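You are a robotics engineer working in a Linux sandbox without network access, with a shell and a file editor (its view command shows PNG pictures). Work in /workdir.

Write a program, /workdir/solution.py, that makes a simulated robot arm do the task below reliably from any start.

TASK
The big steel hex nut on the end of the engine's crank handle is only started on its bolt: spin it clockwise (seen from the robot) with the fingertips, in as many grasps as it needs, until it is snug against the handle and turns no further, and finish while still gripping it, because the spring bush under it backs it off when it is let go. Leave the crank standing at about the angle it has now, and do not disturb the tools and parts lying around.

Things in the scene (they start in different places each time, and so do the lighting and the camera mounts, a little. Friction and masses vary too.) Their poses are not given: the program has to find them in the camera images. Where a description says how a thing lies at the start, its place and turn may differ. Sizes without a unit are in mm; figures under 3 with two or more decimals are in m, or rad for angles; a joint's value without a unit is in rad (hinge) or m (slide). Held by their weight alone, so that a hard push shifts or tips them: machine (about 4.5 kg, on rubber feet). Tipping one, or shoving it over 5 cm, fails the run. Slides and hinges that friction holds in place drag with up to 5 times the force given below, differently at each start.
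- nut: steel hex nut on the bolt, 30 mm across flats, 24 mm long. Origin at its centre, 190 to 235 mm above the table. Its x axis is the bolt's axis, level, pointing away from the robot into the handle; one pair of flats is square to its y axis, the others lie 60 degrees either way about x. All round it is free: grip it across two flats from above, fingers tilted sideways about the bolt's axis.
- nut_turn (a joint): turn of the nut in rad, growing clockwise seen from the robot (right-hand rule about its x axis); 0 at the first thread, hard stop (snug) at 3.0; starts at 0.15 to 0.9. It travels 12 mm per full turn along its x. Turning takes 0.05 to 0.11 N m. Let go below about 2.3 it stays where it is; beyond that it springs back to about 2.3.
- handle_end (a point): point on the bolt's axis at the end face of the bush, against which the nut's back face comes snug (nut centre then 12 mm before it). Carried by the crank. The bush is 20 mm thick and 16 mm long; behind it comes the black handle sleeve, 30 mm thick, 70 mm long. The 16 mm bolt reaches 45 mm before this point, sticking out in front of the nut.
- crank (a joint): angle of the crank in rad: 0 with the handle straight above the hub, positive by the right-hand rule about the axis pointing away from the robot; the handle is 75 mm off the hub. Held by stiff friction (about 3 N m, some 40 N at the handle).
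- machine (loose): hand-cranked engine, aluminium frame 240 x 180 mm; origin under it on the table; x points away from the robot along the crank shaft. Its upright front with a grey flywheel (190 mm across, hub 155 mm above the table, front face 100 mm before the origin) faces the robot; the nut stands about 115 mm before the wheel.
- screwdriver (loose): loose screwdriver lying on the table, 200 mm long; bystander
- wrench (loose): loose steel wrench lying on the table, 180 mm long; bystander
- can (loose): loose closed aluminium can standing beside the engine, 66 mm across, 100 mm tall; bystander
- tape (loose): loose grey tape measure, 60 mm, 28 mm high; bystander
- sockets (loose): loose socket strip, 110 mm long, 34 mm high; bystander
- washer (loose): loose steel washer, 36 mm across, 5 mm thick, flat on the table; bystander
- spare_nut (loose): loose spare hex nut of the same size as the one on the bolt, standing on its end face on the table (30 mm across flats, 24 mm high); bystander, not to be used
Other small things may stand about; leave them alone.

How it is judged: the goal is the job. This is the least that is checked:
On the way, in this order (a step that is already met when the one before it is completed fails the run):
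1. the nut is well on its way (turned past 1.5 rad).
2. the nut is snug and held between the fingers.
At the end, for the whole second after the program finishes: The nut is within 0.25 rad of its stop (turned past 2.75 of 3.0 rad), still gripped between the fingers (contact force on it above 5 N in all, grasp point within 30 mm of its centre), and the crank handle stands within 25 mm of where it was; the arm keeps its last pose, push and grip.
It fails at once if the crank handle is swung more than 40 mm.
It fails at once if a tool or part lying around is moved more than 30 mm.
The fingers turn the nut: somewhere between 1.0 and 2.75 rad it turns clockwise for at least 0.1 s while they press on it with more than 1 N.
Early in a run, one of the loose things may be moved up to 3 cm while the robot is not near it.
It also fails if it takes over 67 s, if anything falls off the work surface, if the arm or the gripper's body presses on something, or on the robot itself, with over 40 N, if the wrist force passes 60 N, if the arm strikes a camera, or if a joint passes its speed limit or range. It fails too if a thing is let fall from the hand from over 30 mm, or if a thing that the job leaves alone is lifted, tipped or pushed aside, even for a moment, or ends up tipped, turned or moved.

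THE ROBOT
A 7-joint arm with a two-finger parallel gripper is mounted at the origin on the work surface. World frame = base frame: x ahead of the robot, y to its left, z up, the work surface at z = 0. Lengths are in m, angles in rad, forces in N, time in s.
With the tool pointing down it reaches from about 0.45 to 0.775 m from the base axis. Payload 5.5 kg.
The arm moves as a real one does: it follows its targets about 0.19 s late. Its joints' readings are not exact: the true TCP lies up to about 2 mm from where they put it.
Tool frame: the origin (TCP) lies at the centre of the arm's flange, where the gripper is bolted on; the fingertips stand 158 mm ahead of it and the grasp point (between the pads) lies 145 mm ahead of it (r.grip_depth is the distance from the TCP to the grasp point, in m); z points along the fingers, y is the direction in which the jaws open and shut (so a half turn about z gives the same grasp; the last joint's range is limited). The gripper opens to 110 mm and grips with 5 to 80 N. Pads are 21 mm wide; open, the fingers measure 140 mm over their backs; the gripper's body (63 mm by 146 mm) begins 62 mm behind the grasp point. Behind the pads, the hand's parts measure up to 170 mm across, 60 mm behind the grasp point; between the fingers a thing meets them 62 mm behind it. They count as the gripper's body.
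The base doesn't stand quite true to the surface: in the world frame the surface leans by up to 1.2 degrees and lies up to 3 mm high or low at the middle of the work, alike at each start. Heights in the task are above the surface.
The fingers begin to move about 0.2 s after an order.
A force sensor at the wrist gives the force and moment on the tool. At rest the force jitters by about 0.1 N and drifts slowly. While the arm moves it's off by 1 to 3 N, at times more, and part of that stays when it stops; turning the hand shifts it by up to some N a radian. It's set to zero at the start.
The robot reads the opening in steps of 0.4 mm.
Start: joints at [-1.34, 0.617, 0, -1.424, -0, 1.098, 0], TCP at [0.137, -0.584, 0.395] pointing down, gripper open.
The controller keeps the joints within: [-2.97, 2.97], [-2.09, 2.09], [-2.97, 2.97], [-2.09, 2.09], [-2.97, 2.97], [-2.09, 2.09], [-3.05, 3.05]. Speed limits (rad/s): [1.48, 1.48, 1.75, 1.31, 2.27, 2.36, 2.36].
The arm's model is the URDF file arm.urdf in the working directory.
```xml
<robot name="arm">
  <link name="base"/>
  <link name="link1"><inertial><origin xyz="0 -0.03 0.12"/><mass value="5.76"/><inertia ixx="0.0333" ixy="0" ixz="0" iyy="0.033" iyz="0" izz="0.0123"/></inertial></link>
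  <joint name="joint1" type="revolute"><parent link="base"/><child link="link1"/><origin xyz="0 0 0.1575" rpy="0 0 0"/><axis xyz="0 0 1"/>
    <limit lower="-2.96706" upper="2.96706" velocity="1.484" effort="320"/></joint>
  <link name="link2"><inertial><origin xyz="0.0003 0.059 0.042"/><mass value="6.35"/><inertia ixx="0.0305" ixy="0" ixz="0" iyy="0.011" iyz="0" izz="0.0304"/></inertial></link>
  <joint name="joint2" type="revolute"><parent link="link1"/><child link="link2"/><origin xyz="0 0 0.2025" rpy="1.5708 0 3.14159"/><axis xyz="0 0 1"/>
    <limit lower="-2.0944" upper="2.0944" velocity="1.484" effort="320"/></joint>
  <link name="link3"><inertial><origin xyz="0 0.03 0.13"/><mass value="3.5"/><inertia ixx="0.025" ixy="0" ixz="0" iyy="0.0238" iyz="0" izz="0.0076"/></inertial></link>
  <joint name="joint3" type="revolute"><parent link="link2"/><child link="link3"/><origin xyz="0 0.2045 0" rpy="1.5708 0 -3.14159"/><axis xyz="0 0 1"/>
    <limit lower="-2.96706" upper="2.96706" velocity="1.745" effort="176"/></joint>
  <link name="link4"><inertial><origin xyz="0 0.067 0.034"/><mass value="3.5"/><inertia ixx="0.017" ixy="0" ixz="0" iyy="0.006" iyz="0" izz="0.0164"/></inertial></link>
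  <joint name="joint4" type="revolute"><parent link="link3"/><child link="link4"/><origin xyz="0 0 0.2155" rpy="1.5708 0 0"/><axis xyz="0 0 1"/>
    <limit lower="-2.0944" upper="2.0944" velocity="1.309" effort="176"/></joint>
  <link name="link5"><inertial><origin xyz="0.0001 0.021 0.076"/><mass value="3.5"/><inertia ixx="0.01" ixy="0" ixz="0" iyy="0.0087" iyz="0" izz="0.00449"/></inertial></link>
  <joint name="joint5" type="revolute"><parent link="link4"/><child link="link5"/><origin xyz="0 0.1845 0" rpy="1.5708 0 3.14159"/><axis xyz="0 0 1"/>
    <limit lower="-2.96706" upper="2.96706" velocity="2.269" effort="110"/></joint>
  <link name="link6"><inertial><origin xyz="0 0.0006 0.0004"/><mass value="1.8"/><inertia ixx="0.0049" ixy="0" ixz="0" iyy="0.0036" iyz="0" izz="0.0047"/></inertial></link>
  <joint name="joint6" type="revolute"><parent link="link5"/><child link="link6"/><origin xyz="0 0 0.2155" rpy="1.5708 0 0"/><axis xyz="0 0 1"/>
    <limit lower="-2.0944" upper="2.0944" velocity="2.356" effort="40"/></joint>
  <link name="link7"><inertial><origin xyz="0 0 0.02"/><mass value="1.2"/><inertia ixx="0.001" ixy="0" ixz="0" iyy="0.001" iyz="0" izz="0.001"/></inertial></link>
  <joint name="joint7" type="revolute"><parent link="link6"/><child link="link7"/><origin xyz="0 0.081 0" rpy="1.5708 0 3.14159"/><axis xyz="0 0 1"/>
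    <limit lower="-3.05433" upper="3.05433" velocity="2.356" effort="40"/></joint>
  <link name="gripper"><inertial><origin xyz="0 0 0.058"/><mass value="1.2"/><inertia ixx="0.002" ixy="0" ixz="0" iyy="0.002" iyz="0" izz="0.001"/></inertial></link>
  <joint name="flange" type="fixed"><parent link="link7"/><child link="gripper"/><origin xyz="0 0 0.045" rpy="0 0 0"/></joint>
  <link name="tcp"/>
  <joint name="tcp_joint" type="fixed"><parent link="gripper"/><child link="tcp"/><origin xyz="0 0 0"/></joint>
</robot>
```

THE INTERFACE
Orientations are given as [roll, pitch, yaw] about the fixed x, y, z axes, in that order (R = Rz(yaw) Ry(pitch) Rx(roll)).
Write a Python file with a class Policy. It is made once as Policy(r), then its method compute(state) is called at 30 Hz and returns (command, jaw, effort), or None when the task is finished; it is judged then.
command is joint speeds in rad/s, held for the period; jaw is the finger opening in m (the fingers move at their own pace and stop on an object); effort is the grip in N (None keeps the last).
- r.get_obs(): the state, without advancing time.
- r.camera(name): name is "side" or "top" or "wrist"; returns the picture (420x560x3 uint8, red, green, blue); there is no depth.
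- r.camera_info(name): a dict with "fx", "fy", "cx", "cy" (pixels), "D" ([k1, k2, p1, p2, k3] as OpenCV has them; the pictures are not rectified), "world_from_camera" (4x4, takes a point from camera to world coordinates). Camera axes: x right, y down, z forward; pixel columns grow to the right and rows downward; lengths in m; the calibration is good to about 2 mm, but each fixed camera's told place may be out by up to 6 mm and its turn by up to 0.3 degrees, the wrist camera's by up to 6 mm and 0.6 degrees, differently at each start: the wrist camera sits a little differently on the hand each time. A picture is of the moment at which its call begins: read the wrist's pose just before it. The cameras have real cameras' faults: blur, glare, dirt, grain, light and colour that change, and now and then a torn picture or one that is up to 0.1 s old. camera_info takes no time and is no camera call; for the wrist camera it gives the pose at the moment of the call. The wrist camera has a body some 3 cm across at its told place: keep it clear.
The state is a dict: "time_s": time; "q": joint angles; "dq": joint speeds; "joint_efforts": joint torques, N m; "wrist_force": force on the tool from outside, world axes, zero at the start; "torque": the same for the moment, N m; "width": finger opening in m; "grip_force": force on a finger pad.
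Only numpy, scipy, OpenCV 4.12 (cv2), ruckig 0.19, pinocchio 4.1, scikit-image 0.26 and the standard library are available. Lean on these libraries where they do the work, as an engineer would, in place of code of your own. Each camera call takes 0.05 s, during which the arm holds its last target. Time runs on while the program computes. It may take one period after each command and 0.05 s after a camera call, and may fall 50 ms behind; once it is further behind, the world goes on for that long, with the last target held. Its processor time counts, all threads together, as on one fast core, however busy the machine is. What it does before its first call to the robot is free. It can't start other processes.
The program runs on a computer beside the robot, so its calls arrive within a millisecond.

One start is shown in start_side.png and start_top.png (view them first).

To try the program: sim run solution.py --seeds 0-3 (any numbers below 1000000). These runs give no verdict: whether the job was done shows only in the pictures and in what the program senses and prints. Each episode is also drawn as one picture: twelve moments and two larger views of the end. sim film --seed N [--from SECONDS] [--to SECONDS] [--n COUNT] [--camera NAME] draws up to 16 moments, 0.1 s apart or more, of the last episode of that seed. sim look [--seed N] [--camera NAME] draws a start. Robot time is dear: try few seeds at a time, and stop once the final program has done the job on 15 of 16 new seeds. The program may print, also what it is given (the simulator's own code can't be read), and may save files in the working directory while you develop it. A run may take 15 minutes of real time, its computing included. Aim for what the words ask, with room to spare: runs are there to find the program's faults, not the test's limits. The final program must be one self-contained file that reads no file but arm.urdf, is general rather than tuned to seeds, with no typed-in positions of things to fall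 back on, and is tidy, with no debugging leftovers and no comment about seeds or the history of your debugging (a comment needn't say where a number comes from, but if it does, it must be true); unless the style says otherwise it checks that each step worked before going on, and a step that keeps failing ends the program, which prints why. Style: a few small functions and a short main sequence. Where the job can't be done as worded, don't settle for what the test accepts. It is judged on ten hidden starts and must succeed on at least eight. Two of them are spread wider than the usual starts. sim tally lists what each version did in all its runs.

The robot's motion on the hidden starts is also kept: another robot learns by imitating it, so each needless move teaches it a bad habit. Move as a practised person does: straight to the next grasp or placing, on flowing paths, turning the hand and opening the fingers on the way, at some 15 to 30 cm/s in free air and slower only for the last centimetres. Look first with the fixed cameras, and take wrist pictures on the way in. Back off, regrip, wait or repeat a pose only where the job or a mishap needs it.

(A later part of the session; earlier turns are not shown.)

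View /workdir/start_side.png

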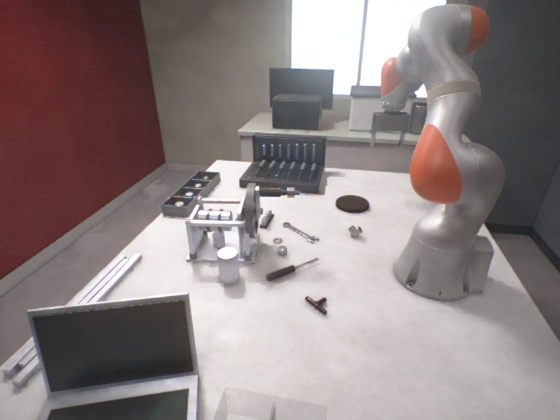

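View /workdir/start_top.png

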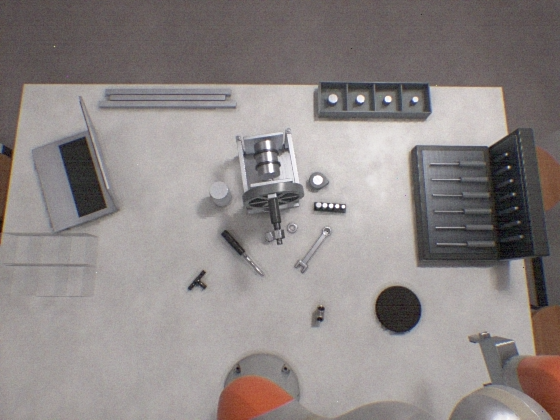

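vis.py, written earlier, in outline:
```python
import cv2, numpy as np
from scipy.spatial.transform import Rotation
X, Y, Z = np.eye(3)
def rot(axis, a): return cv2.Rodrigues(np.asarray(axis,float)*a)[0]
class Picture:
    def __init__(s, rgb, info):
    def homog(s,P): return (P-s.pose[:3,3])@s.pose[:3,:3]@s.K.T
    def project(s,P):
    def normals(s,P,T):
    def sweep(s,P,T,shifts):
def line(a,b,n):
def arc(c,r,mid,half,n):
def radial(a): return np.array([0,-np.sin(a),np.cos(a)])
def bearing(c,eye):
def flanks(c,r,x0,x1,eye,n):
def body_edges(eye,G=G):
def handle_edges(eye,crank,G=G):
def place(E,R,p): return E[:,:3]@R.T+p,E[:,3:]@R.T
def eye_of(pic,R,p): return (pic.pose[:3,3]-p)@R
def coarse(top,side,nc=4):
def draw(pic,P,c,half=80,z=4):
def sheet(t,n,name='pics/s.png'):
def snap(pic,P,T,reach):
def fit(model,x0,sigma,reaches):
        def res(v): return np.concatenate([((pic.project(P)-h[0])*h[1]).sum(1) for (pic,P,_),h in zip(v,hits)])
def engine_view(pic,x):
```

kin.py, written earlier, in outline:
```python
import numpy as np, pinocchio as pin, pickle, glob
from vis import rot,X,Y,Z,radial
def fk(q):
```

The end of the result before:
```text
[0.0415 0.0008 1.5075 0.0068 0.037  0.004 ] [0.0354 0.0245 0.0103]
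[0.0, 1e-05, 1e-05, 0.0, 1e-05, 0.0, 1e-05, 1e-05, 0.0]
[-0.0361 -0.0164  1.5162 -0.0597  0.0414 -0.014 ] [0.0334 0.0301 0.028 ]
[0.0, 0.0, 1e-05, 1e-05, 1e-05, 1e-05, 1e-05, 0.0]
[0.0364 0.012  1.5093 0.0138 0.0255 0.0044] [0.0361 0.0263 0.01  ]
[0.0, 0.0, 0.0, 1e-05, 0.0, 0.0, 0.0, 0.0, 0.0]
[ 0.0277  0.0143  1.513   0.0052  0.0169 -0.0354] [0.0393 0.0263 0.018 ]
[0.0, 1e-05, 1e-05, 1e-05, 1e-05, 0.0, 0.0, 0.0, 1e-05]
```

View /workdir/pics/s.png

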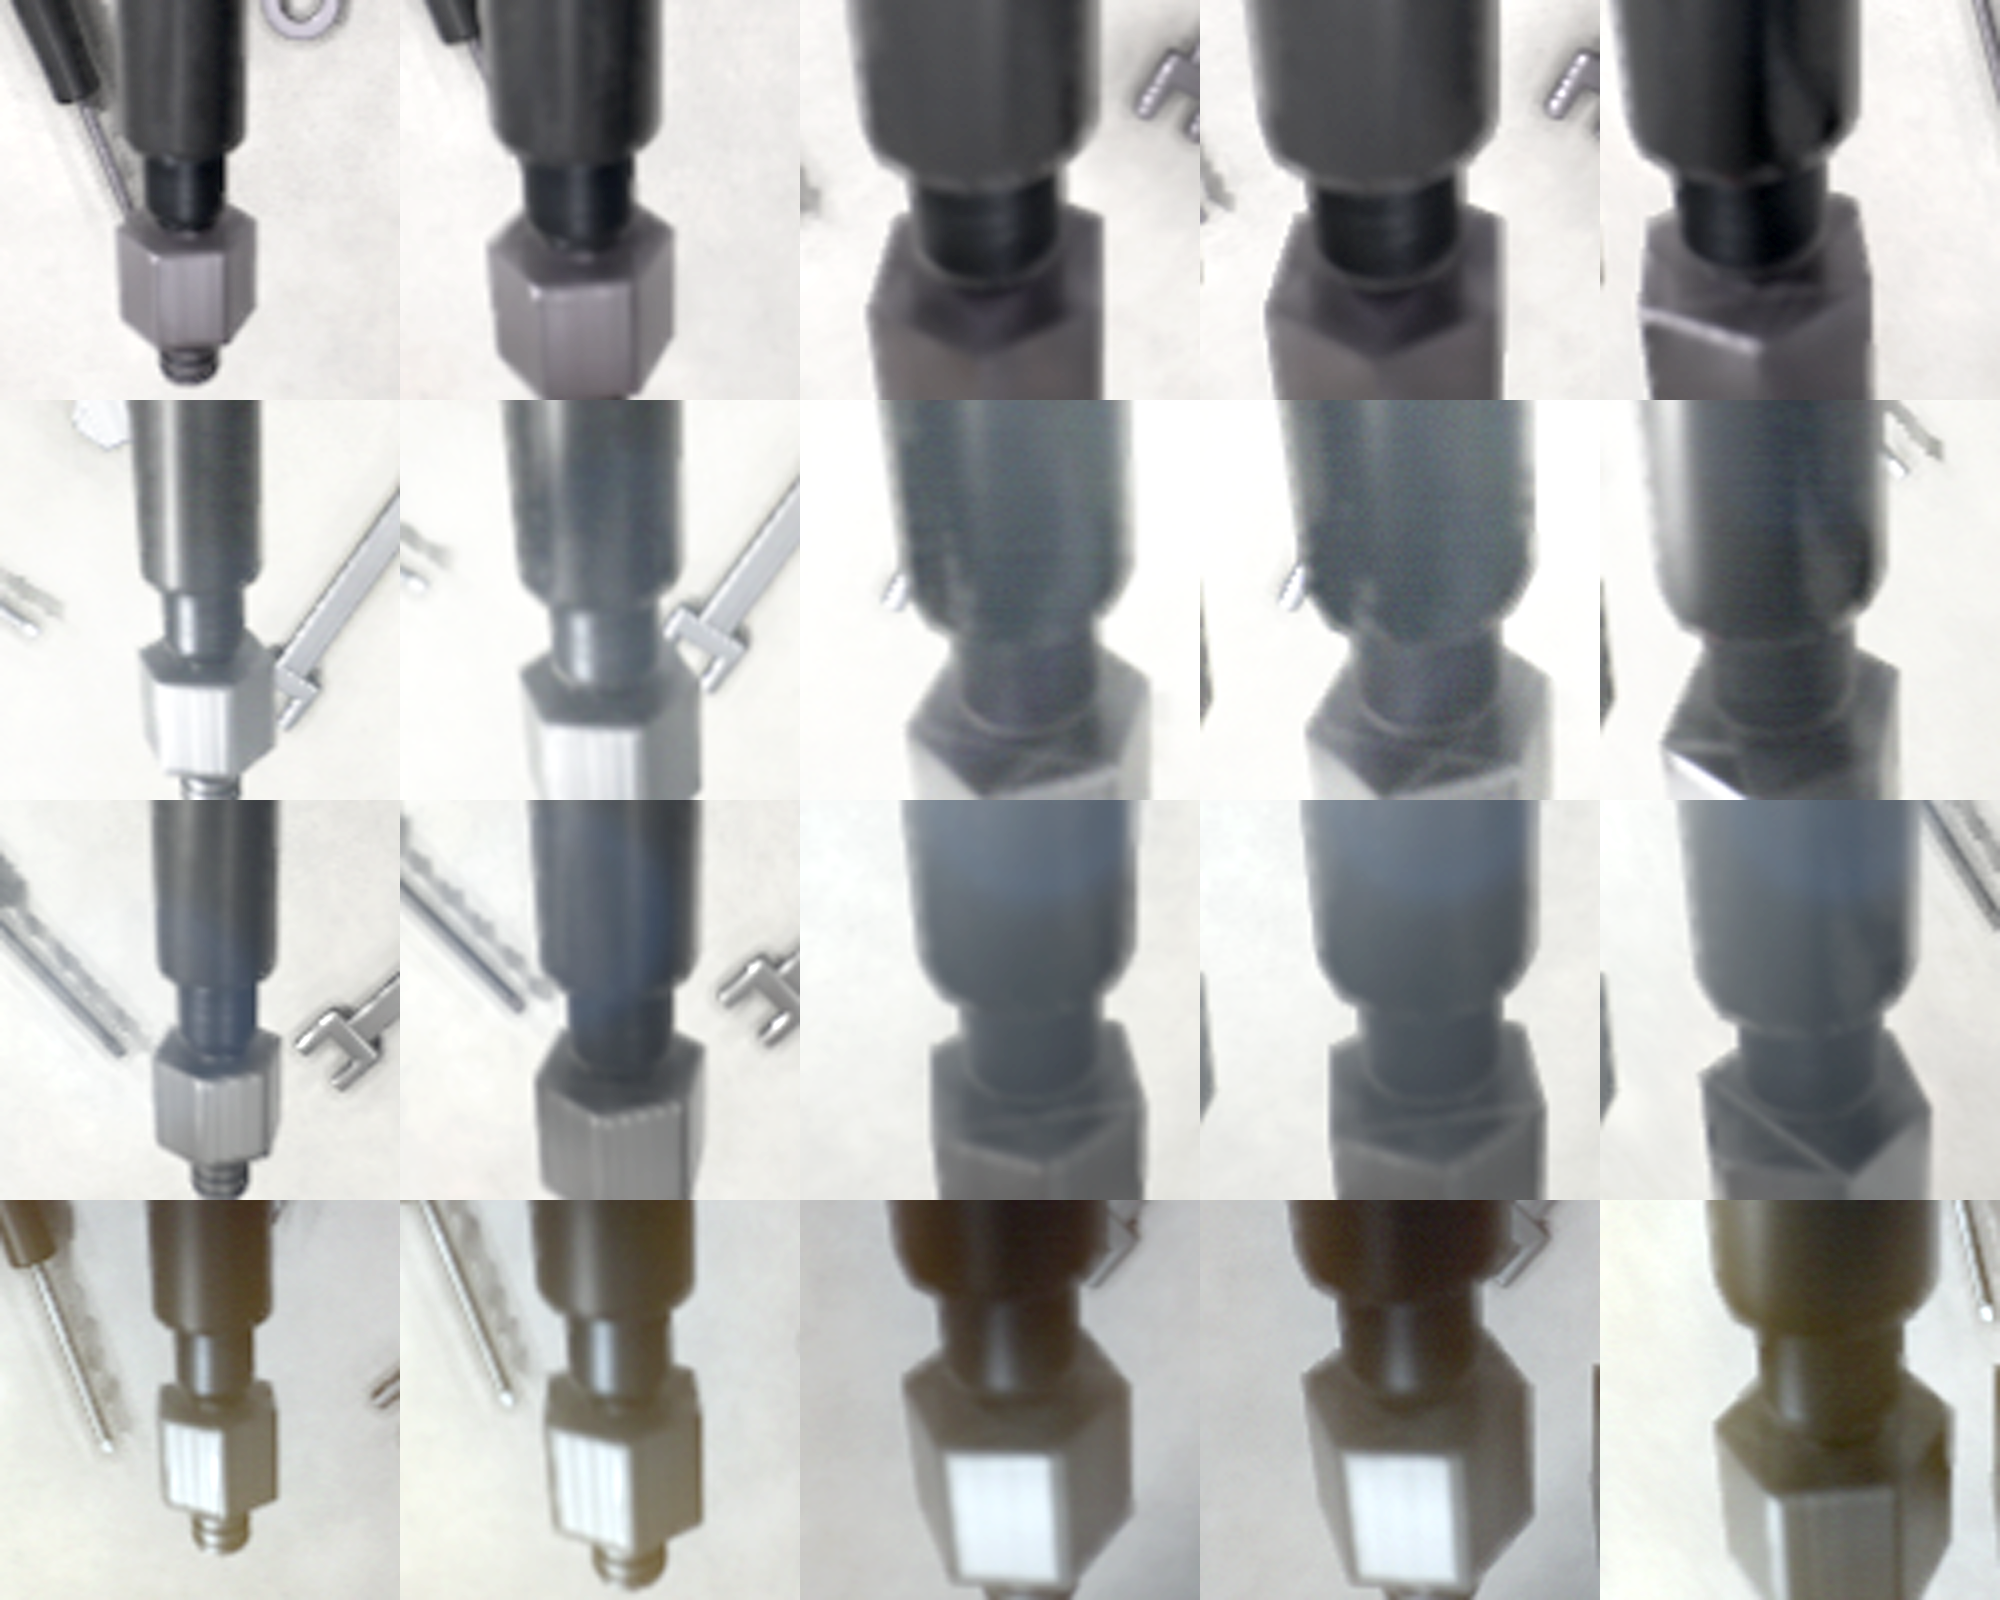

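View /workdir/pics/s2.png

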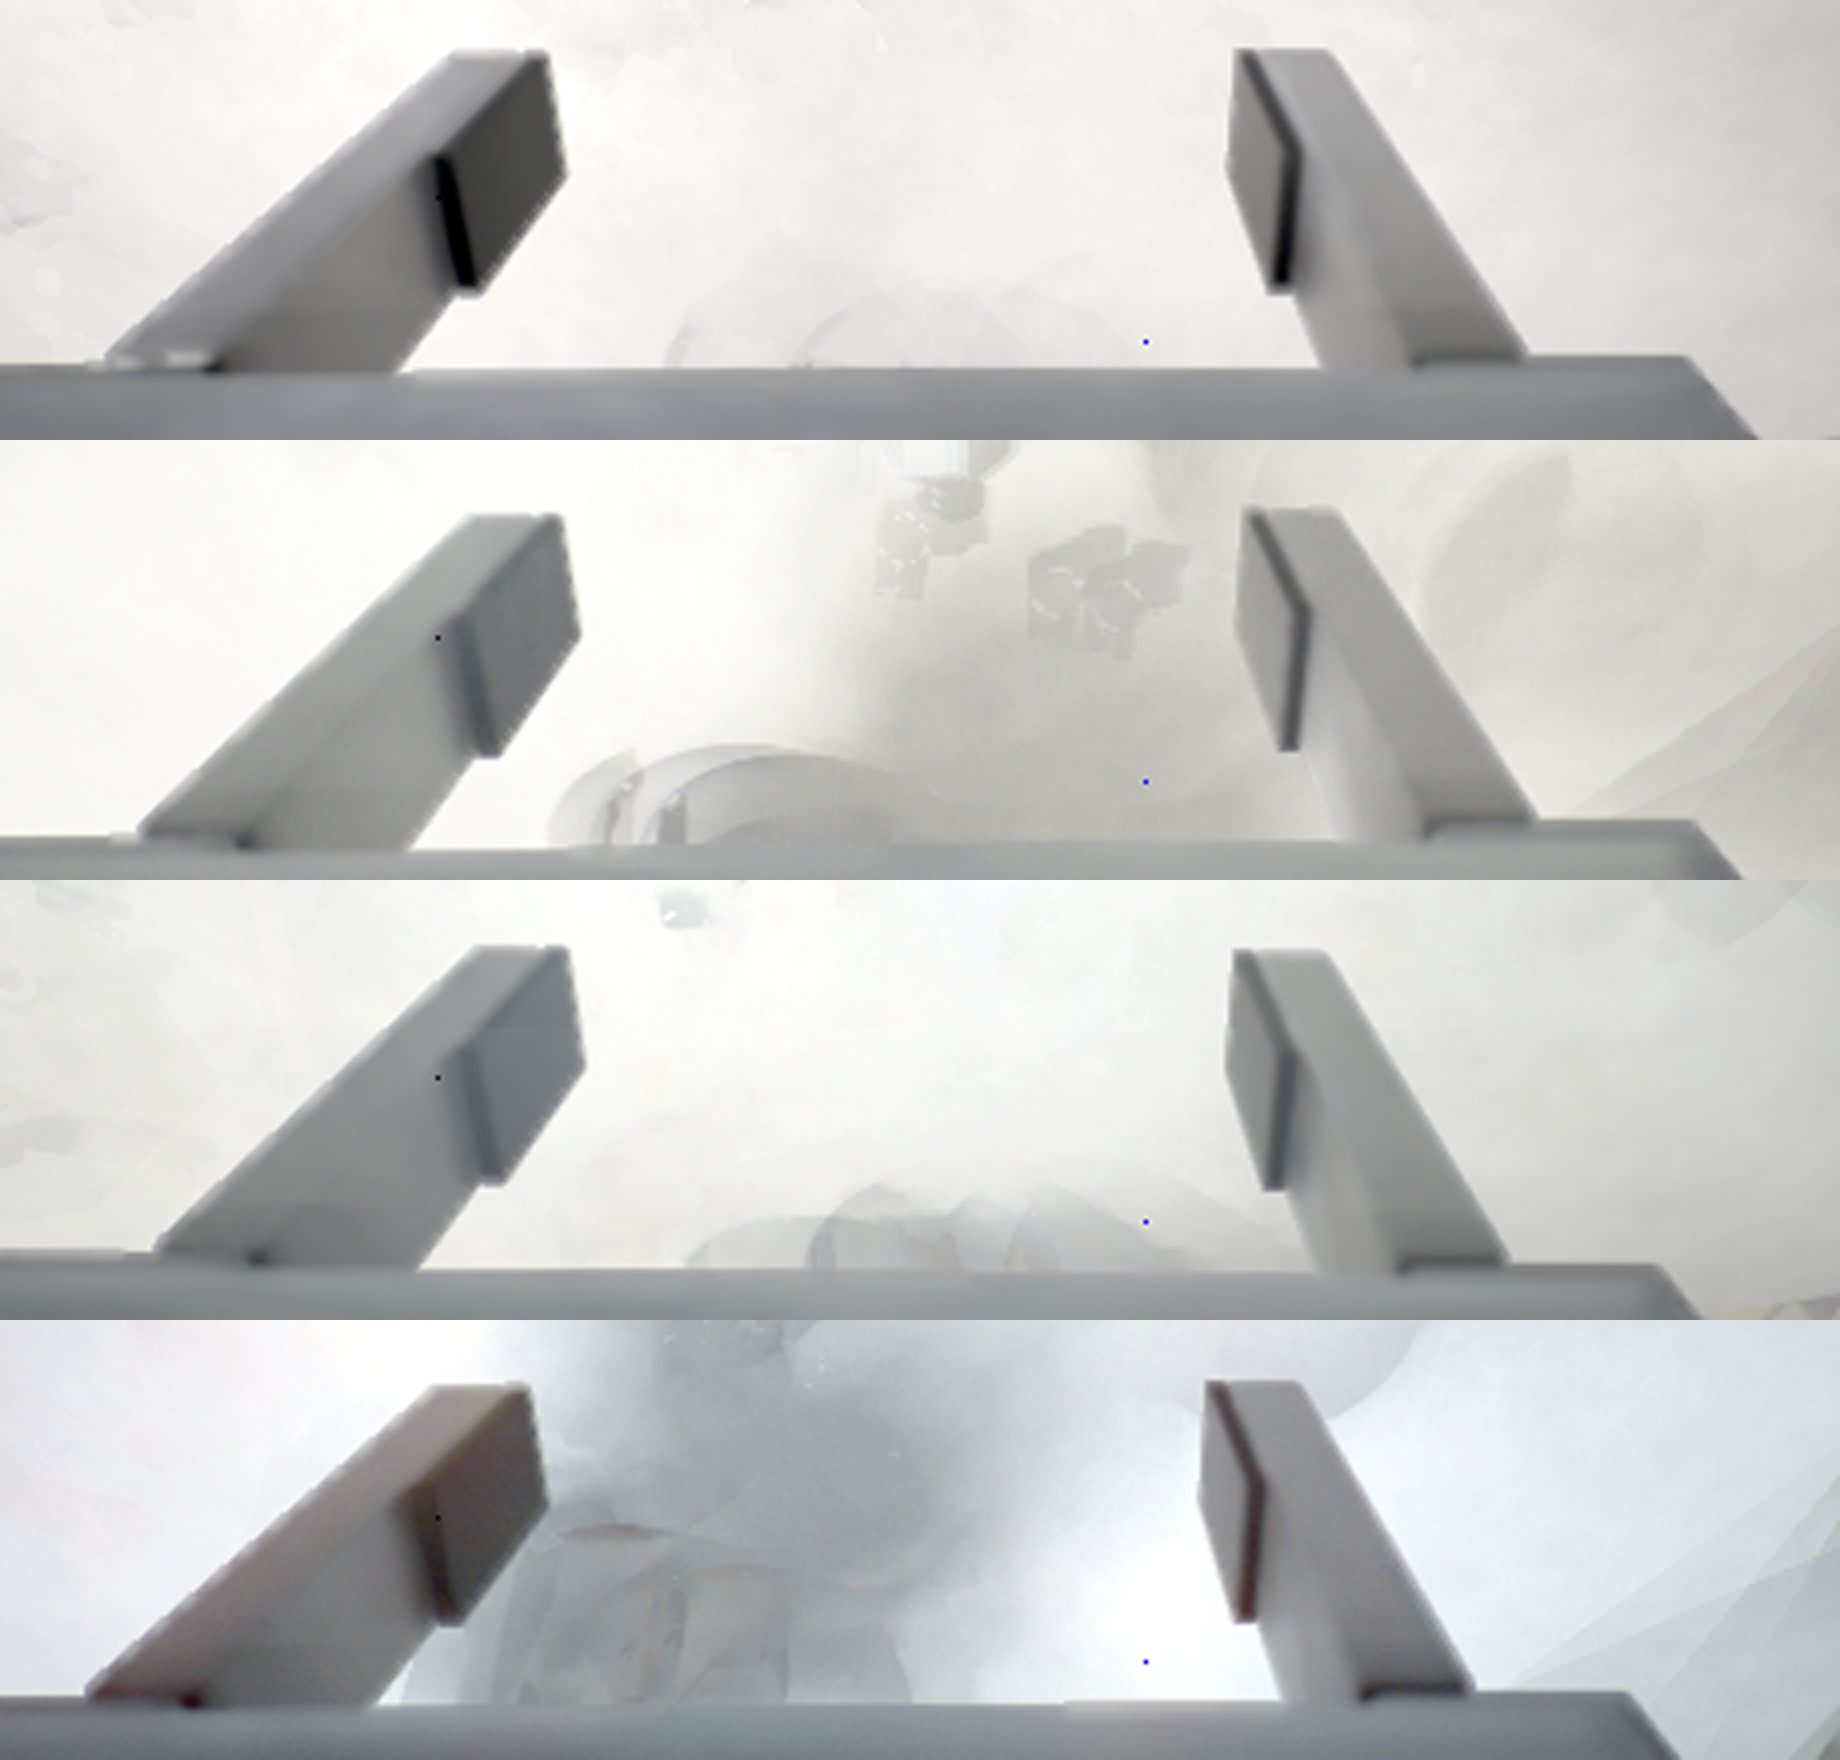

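```bash
cd /workdir; cat > w1.py <<'E'
import pickle,glob,numpy as np,cv2,copy,sys
import vis
from vis import *
from kin import fk
np.set_printoptions(precision=2,suppress=True,linewidth=170)
GAM=float(sys.argv[1]) if len(sys.argv)>1 else 1
class Pic(Picture):
    def __init__(s,rgb,info):
        super().__init__(rgb,info)
        g=cv2.GaussianBlur((cv2.cvtColor(rgb, cv2.COLOR_RGB2GRAY).astype(np.float32))**GAM,(0,0),.8)
        n=(cv2.blur(g,(31,31))+.2*g.mean())*GAM
        s.grad=cv2.merge([cv2.Scharr(g,cv2.CV_32F,*d,scale=1/32)/n for d in((1,0),(0,1))])
def moved(pic,pose):
    p=copy.copy(pic);p.pose=pose;return p
def mount(M,x):
    D=np.eye(4);D[:3,:3]=cv2.Rodrigues(x[3:6])[0];D[:3,3]=x[:3];return M@D
def hand_edges(w):
    e=[]
    for s in(-1,1):
        i,o=s*w/2,s*(w/2+.015);p=s*(w/2+.003)
        e+=[line([-.0105,i+s*.001,.158],[-.0105,o-s*.001,.158],6),line([-.0105,o,.156],[-.0105,o,.095],12),
            line([-.009,i,.158],[.009,i,.158],8),line([.0105,i,.156],[.0105,i,.134],8),line([.0105,p,.128],[.0105,p,.118],3)]
    e.append(line([-.0315,-.025,.083],[-.0315,.02,.083],12))
    return np.vstack(e)
def calib(pic,q,w):
    M=np.linalg.inv(fk(q))@pic.pose;E=hand_edges(w);P,T=E[:,:3],E[:,3:]
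    sh=np.stack(np.meshgrid(*[np.arange(-.008,.0081,.001)]*2,np.arange(-.006,.0061,.002)),-1).reshape(-1,3)
    s=moved(pic,M).sweep(P,T,-sh@M[:3,:3].T)
    x0=np.r_[sh[s.argmax()],0,0,0]
    x,sc,C=fit(lambda x:[(moved(pic,mount(M,x)),P,T)],x0,np.array([.004]*3+[.005]*3),(4,3,2,2))
    p=moved(pic,mount(M,x));uv,n,wt=snap(p,P,T,2)
    return x,sc,p,P,((uv-p.project(P))*n).sum(1),wt,M
if __name__=='__main__':
    R=[];t=[];xs=[]
    for f in sorted(glob.glob('data/p_*')):
        d=pickle.load(open(f,'rb'));x,sc,p,P,r,wt,M=calib(Pic(*d['wrist']),d['st']['q'],.11);print(x*1e3,sc);R.append(r);xs.append(x)
    print(np.mean(xs,0)*1e3,np.std(xs,0)*1e3);print(np.median(R,0))
    for f in sorted(glob.glob('data/w_*')):
        d=pickle.load(open(f,'rb'));print()
        for k in (2,4,6,8,10,-3,-1):
            im,i,o,g=d['pics'][k];x,sc,p,P,r,wt,M=calib(Pic(im,i),o['q'],o['width']);print(x*1e3,round(sc,2),p.project(np.array([0,0,.145])))
            if k==6:t.append(draw(p,P,np.array([0,0,.145]),200,4)[560:1100])
    sheet(t,1)
E
python w1.py 1
```

View /workdir/pics/s.png

```text
[ 0.29 -0.2   4.67  0.88  2.98  5.01] 0.6248808857747546
[ 0.23 -4.1   0.25 -0.42 -1.13  0.88] 0.6253554221168878
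[ 4.29 -2.07  0.88  2.49  1.81  2.2 ] 0.7370788649975905
[-1.79 -3.25  1.7   1.94  3.03  3.96] 0.6405714445471031
[ 0.24  2.32 -3.23  0.08  1.04  2.52] 0.662811344384205
[-0.98  5.08 -0.69  1.22 -1.24 -4.9 ] 0.6657106889171549
[-1.55 -0.85  4.86  2.82  1.71  2.15] 0.6967460957557927
[2.03 0.02 1.77 3.6  0.22 2.06] 0.6871416979324276
[ 2.77 -1.31  1.35  1.96 -2.54 -6.31] 0.6913712372682919
[-1.88 -0.29  2.08  0.42 -0.91 -0.73] 0.6500505244136193
[ 3.89 -2.18 -3.07  2.09  2.73  2.53] 0.7229492416407022
[-1.03 -3.66 -2.82  2.27 -3.36 -4.92] 0.7419591965021347
[ 0.54 -0.87  0.65  1.61  0.36  0.37] [2.1  2.49 2.61 1.14 2.09 3.59]
[ 0.07  0.15 -0.02 -0.02 -0.02 -0.02  0.13  0.1   0.12  0.02  0.05  0.   -0.01 -0.03 -0.16 -0.11 -0.11 -0.39 -0.14  0.14  0.06  0.02  0.03  0.19  0.1   0.01  0.08  0.11
  0.11  0.11  0.09  0.08  0.08 -0.02 -0.16 -0.32 -0.35  0.29 -0.27 -0.21 -0.25 -0.28 -0.29  0.5   0.07 -0.05  0.03  0.05  0.1   0.08  0.05  0.08  0.09  0.1  -0.01 -0.12
 -0.11 -0.07 -0.09 -0.1  -0.11 -0.08 -0.15 -1.07 -1.01 -0.32 -0.23 -0.09 -0.14 -0.18 -0.16  0.32  0.33  0.3   0.75  0.6  -1.06  0.39  0.37  0.09 -0.46 -0.29 -0.57 -0.39
 -0.27 -1.12]

[ 0.21 -0.04  3.3   2.05  2.89  2.98] 0.64 [240.56 274.83]
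[0.27 0.25 2.93 3.98 2.65 3.37] 0.73 [240.61 274.68]
[ 0.24 -0.34  3.47  0.01  2.51  3.25] 0.68 [240.59 274.9 ]
[ 0.2  -0.15  3.3   1.31  2.69  2.93] 0.64 [240.64 274.82]
[ 0.29 -0.04  3.1   1.94  2.47  3.39] 0.68 [240.6  274.71]
[ 0.07 -0.27  2.78  0.72  2.1   1.16] 0.61 [241.   274.57]
[ 0.08 -0.13  2.87  1.93  2.76  2.34] 0.62 [240.87 274.73]

[-1.53 -3.68  2.04  0.42  2.85  5.99] 0.65 [243.97 280.34]
[-1.53 -3.65  1.95  0.6   3.08  6.27] 0.64 [243.96 280.29]
[-1.49 -3.24  1.58  2.38  4.    8.23] 0.66 [243.86 279.94]
[-1.44 -3.66  1.81  0.84  3.13  6.05] 0.68 [243.82 280.3 ]
[-1.48 -3.59  1.74  1.28  3.42  6.3 ] 0.69 [243.82 280.27]
[-1.82 -3.78  1.48  0.92  5.13  5.92] 0.56 [244.02 280.39]
[-1.81 -3.64  1.23  1.74  4.82  5.93] 0.59 [244.13 280.22]

[-0.1  -3.85 -1.67  1.1  -1.09 -3.34] 0.65 [242.72 278.61]
[-0.1  -3.82 -1.73  1.38 -1.1  -3.57] 0.73 [242.73 278.6 ]
[-0.09 -3.79 -1.75  1.37 -1.13 -3.28] 0.71 [242.73 278.56]
[-0.09 -3.77 -1.7   1.45 -0.99 -2.97] 0.66 [242.72 278.58]
[-0.13 -3.77 -1.73  1.62 -1.1  -3.48] 0.69 [242.77 278.59]
[-0.24 -3.56 -2.26  2.99 -0.07 -2.41] 0.7 [242.88 278.4 ]
[-0.21 -3.61 -2.26  2.83 -0.29 -2.21] 0.69 [242.89 278.43]

[ 4.57 -2.17  0.81  2.68  2.38  4.43] 0.7 [234.21 277.67]
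[ 4.61 -2.26  0.81  2.15  1.95  3.82] 0.71 [234.21 277.64]
[ 4.55 -1.83  0.46  4.11  2.84  5.39] 0.55 [234.26 277.34]
[ 4.17 -2.04  1.09  3.07  3.12  3.99] 0.64 [234.57 277.67]
[ 4.67 -2.34  0.87  1.46  1.29  3.95] 0.62 [234.26 277.64]
[ 4.45 -2.51  0.8   0.71  2.16  3.6 ] 0.67 [234.42 277.69]
[ 4.44 -2.34  0.67  1.9   2.11  3.87] 0.64 [234.49 277.66]
```

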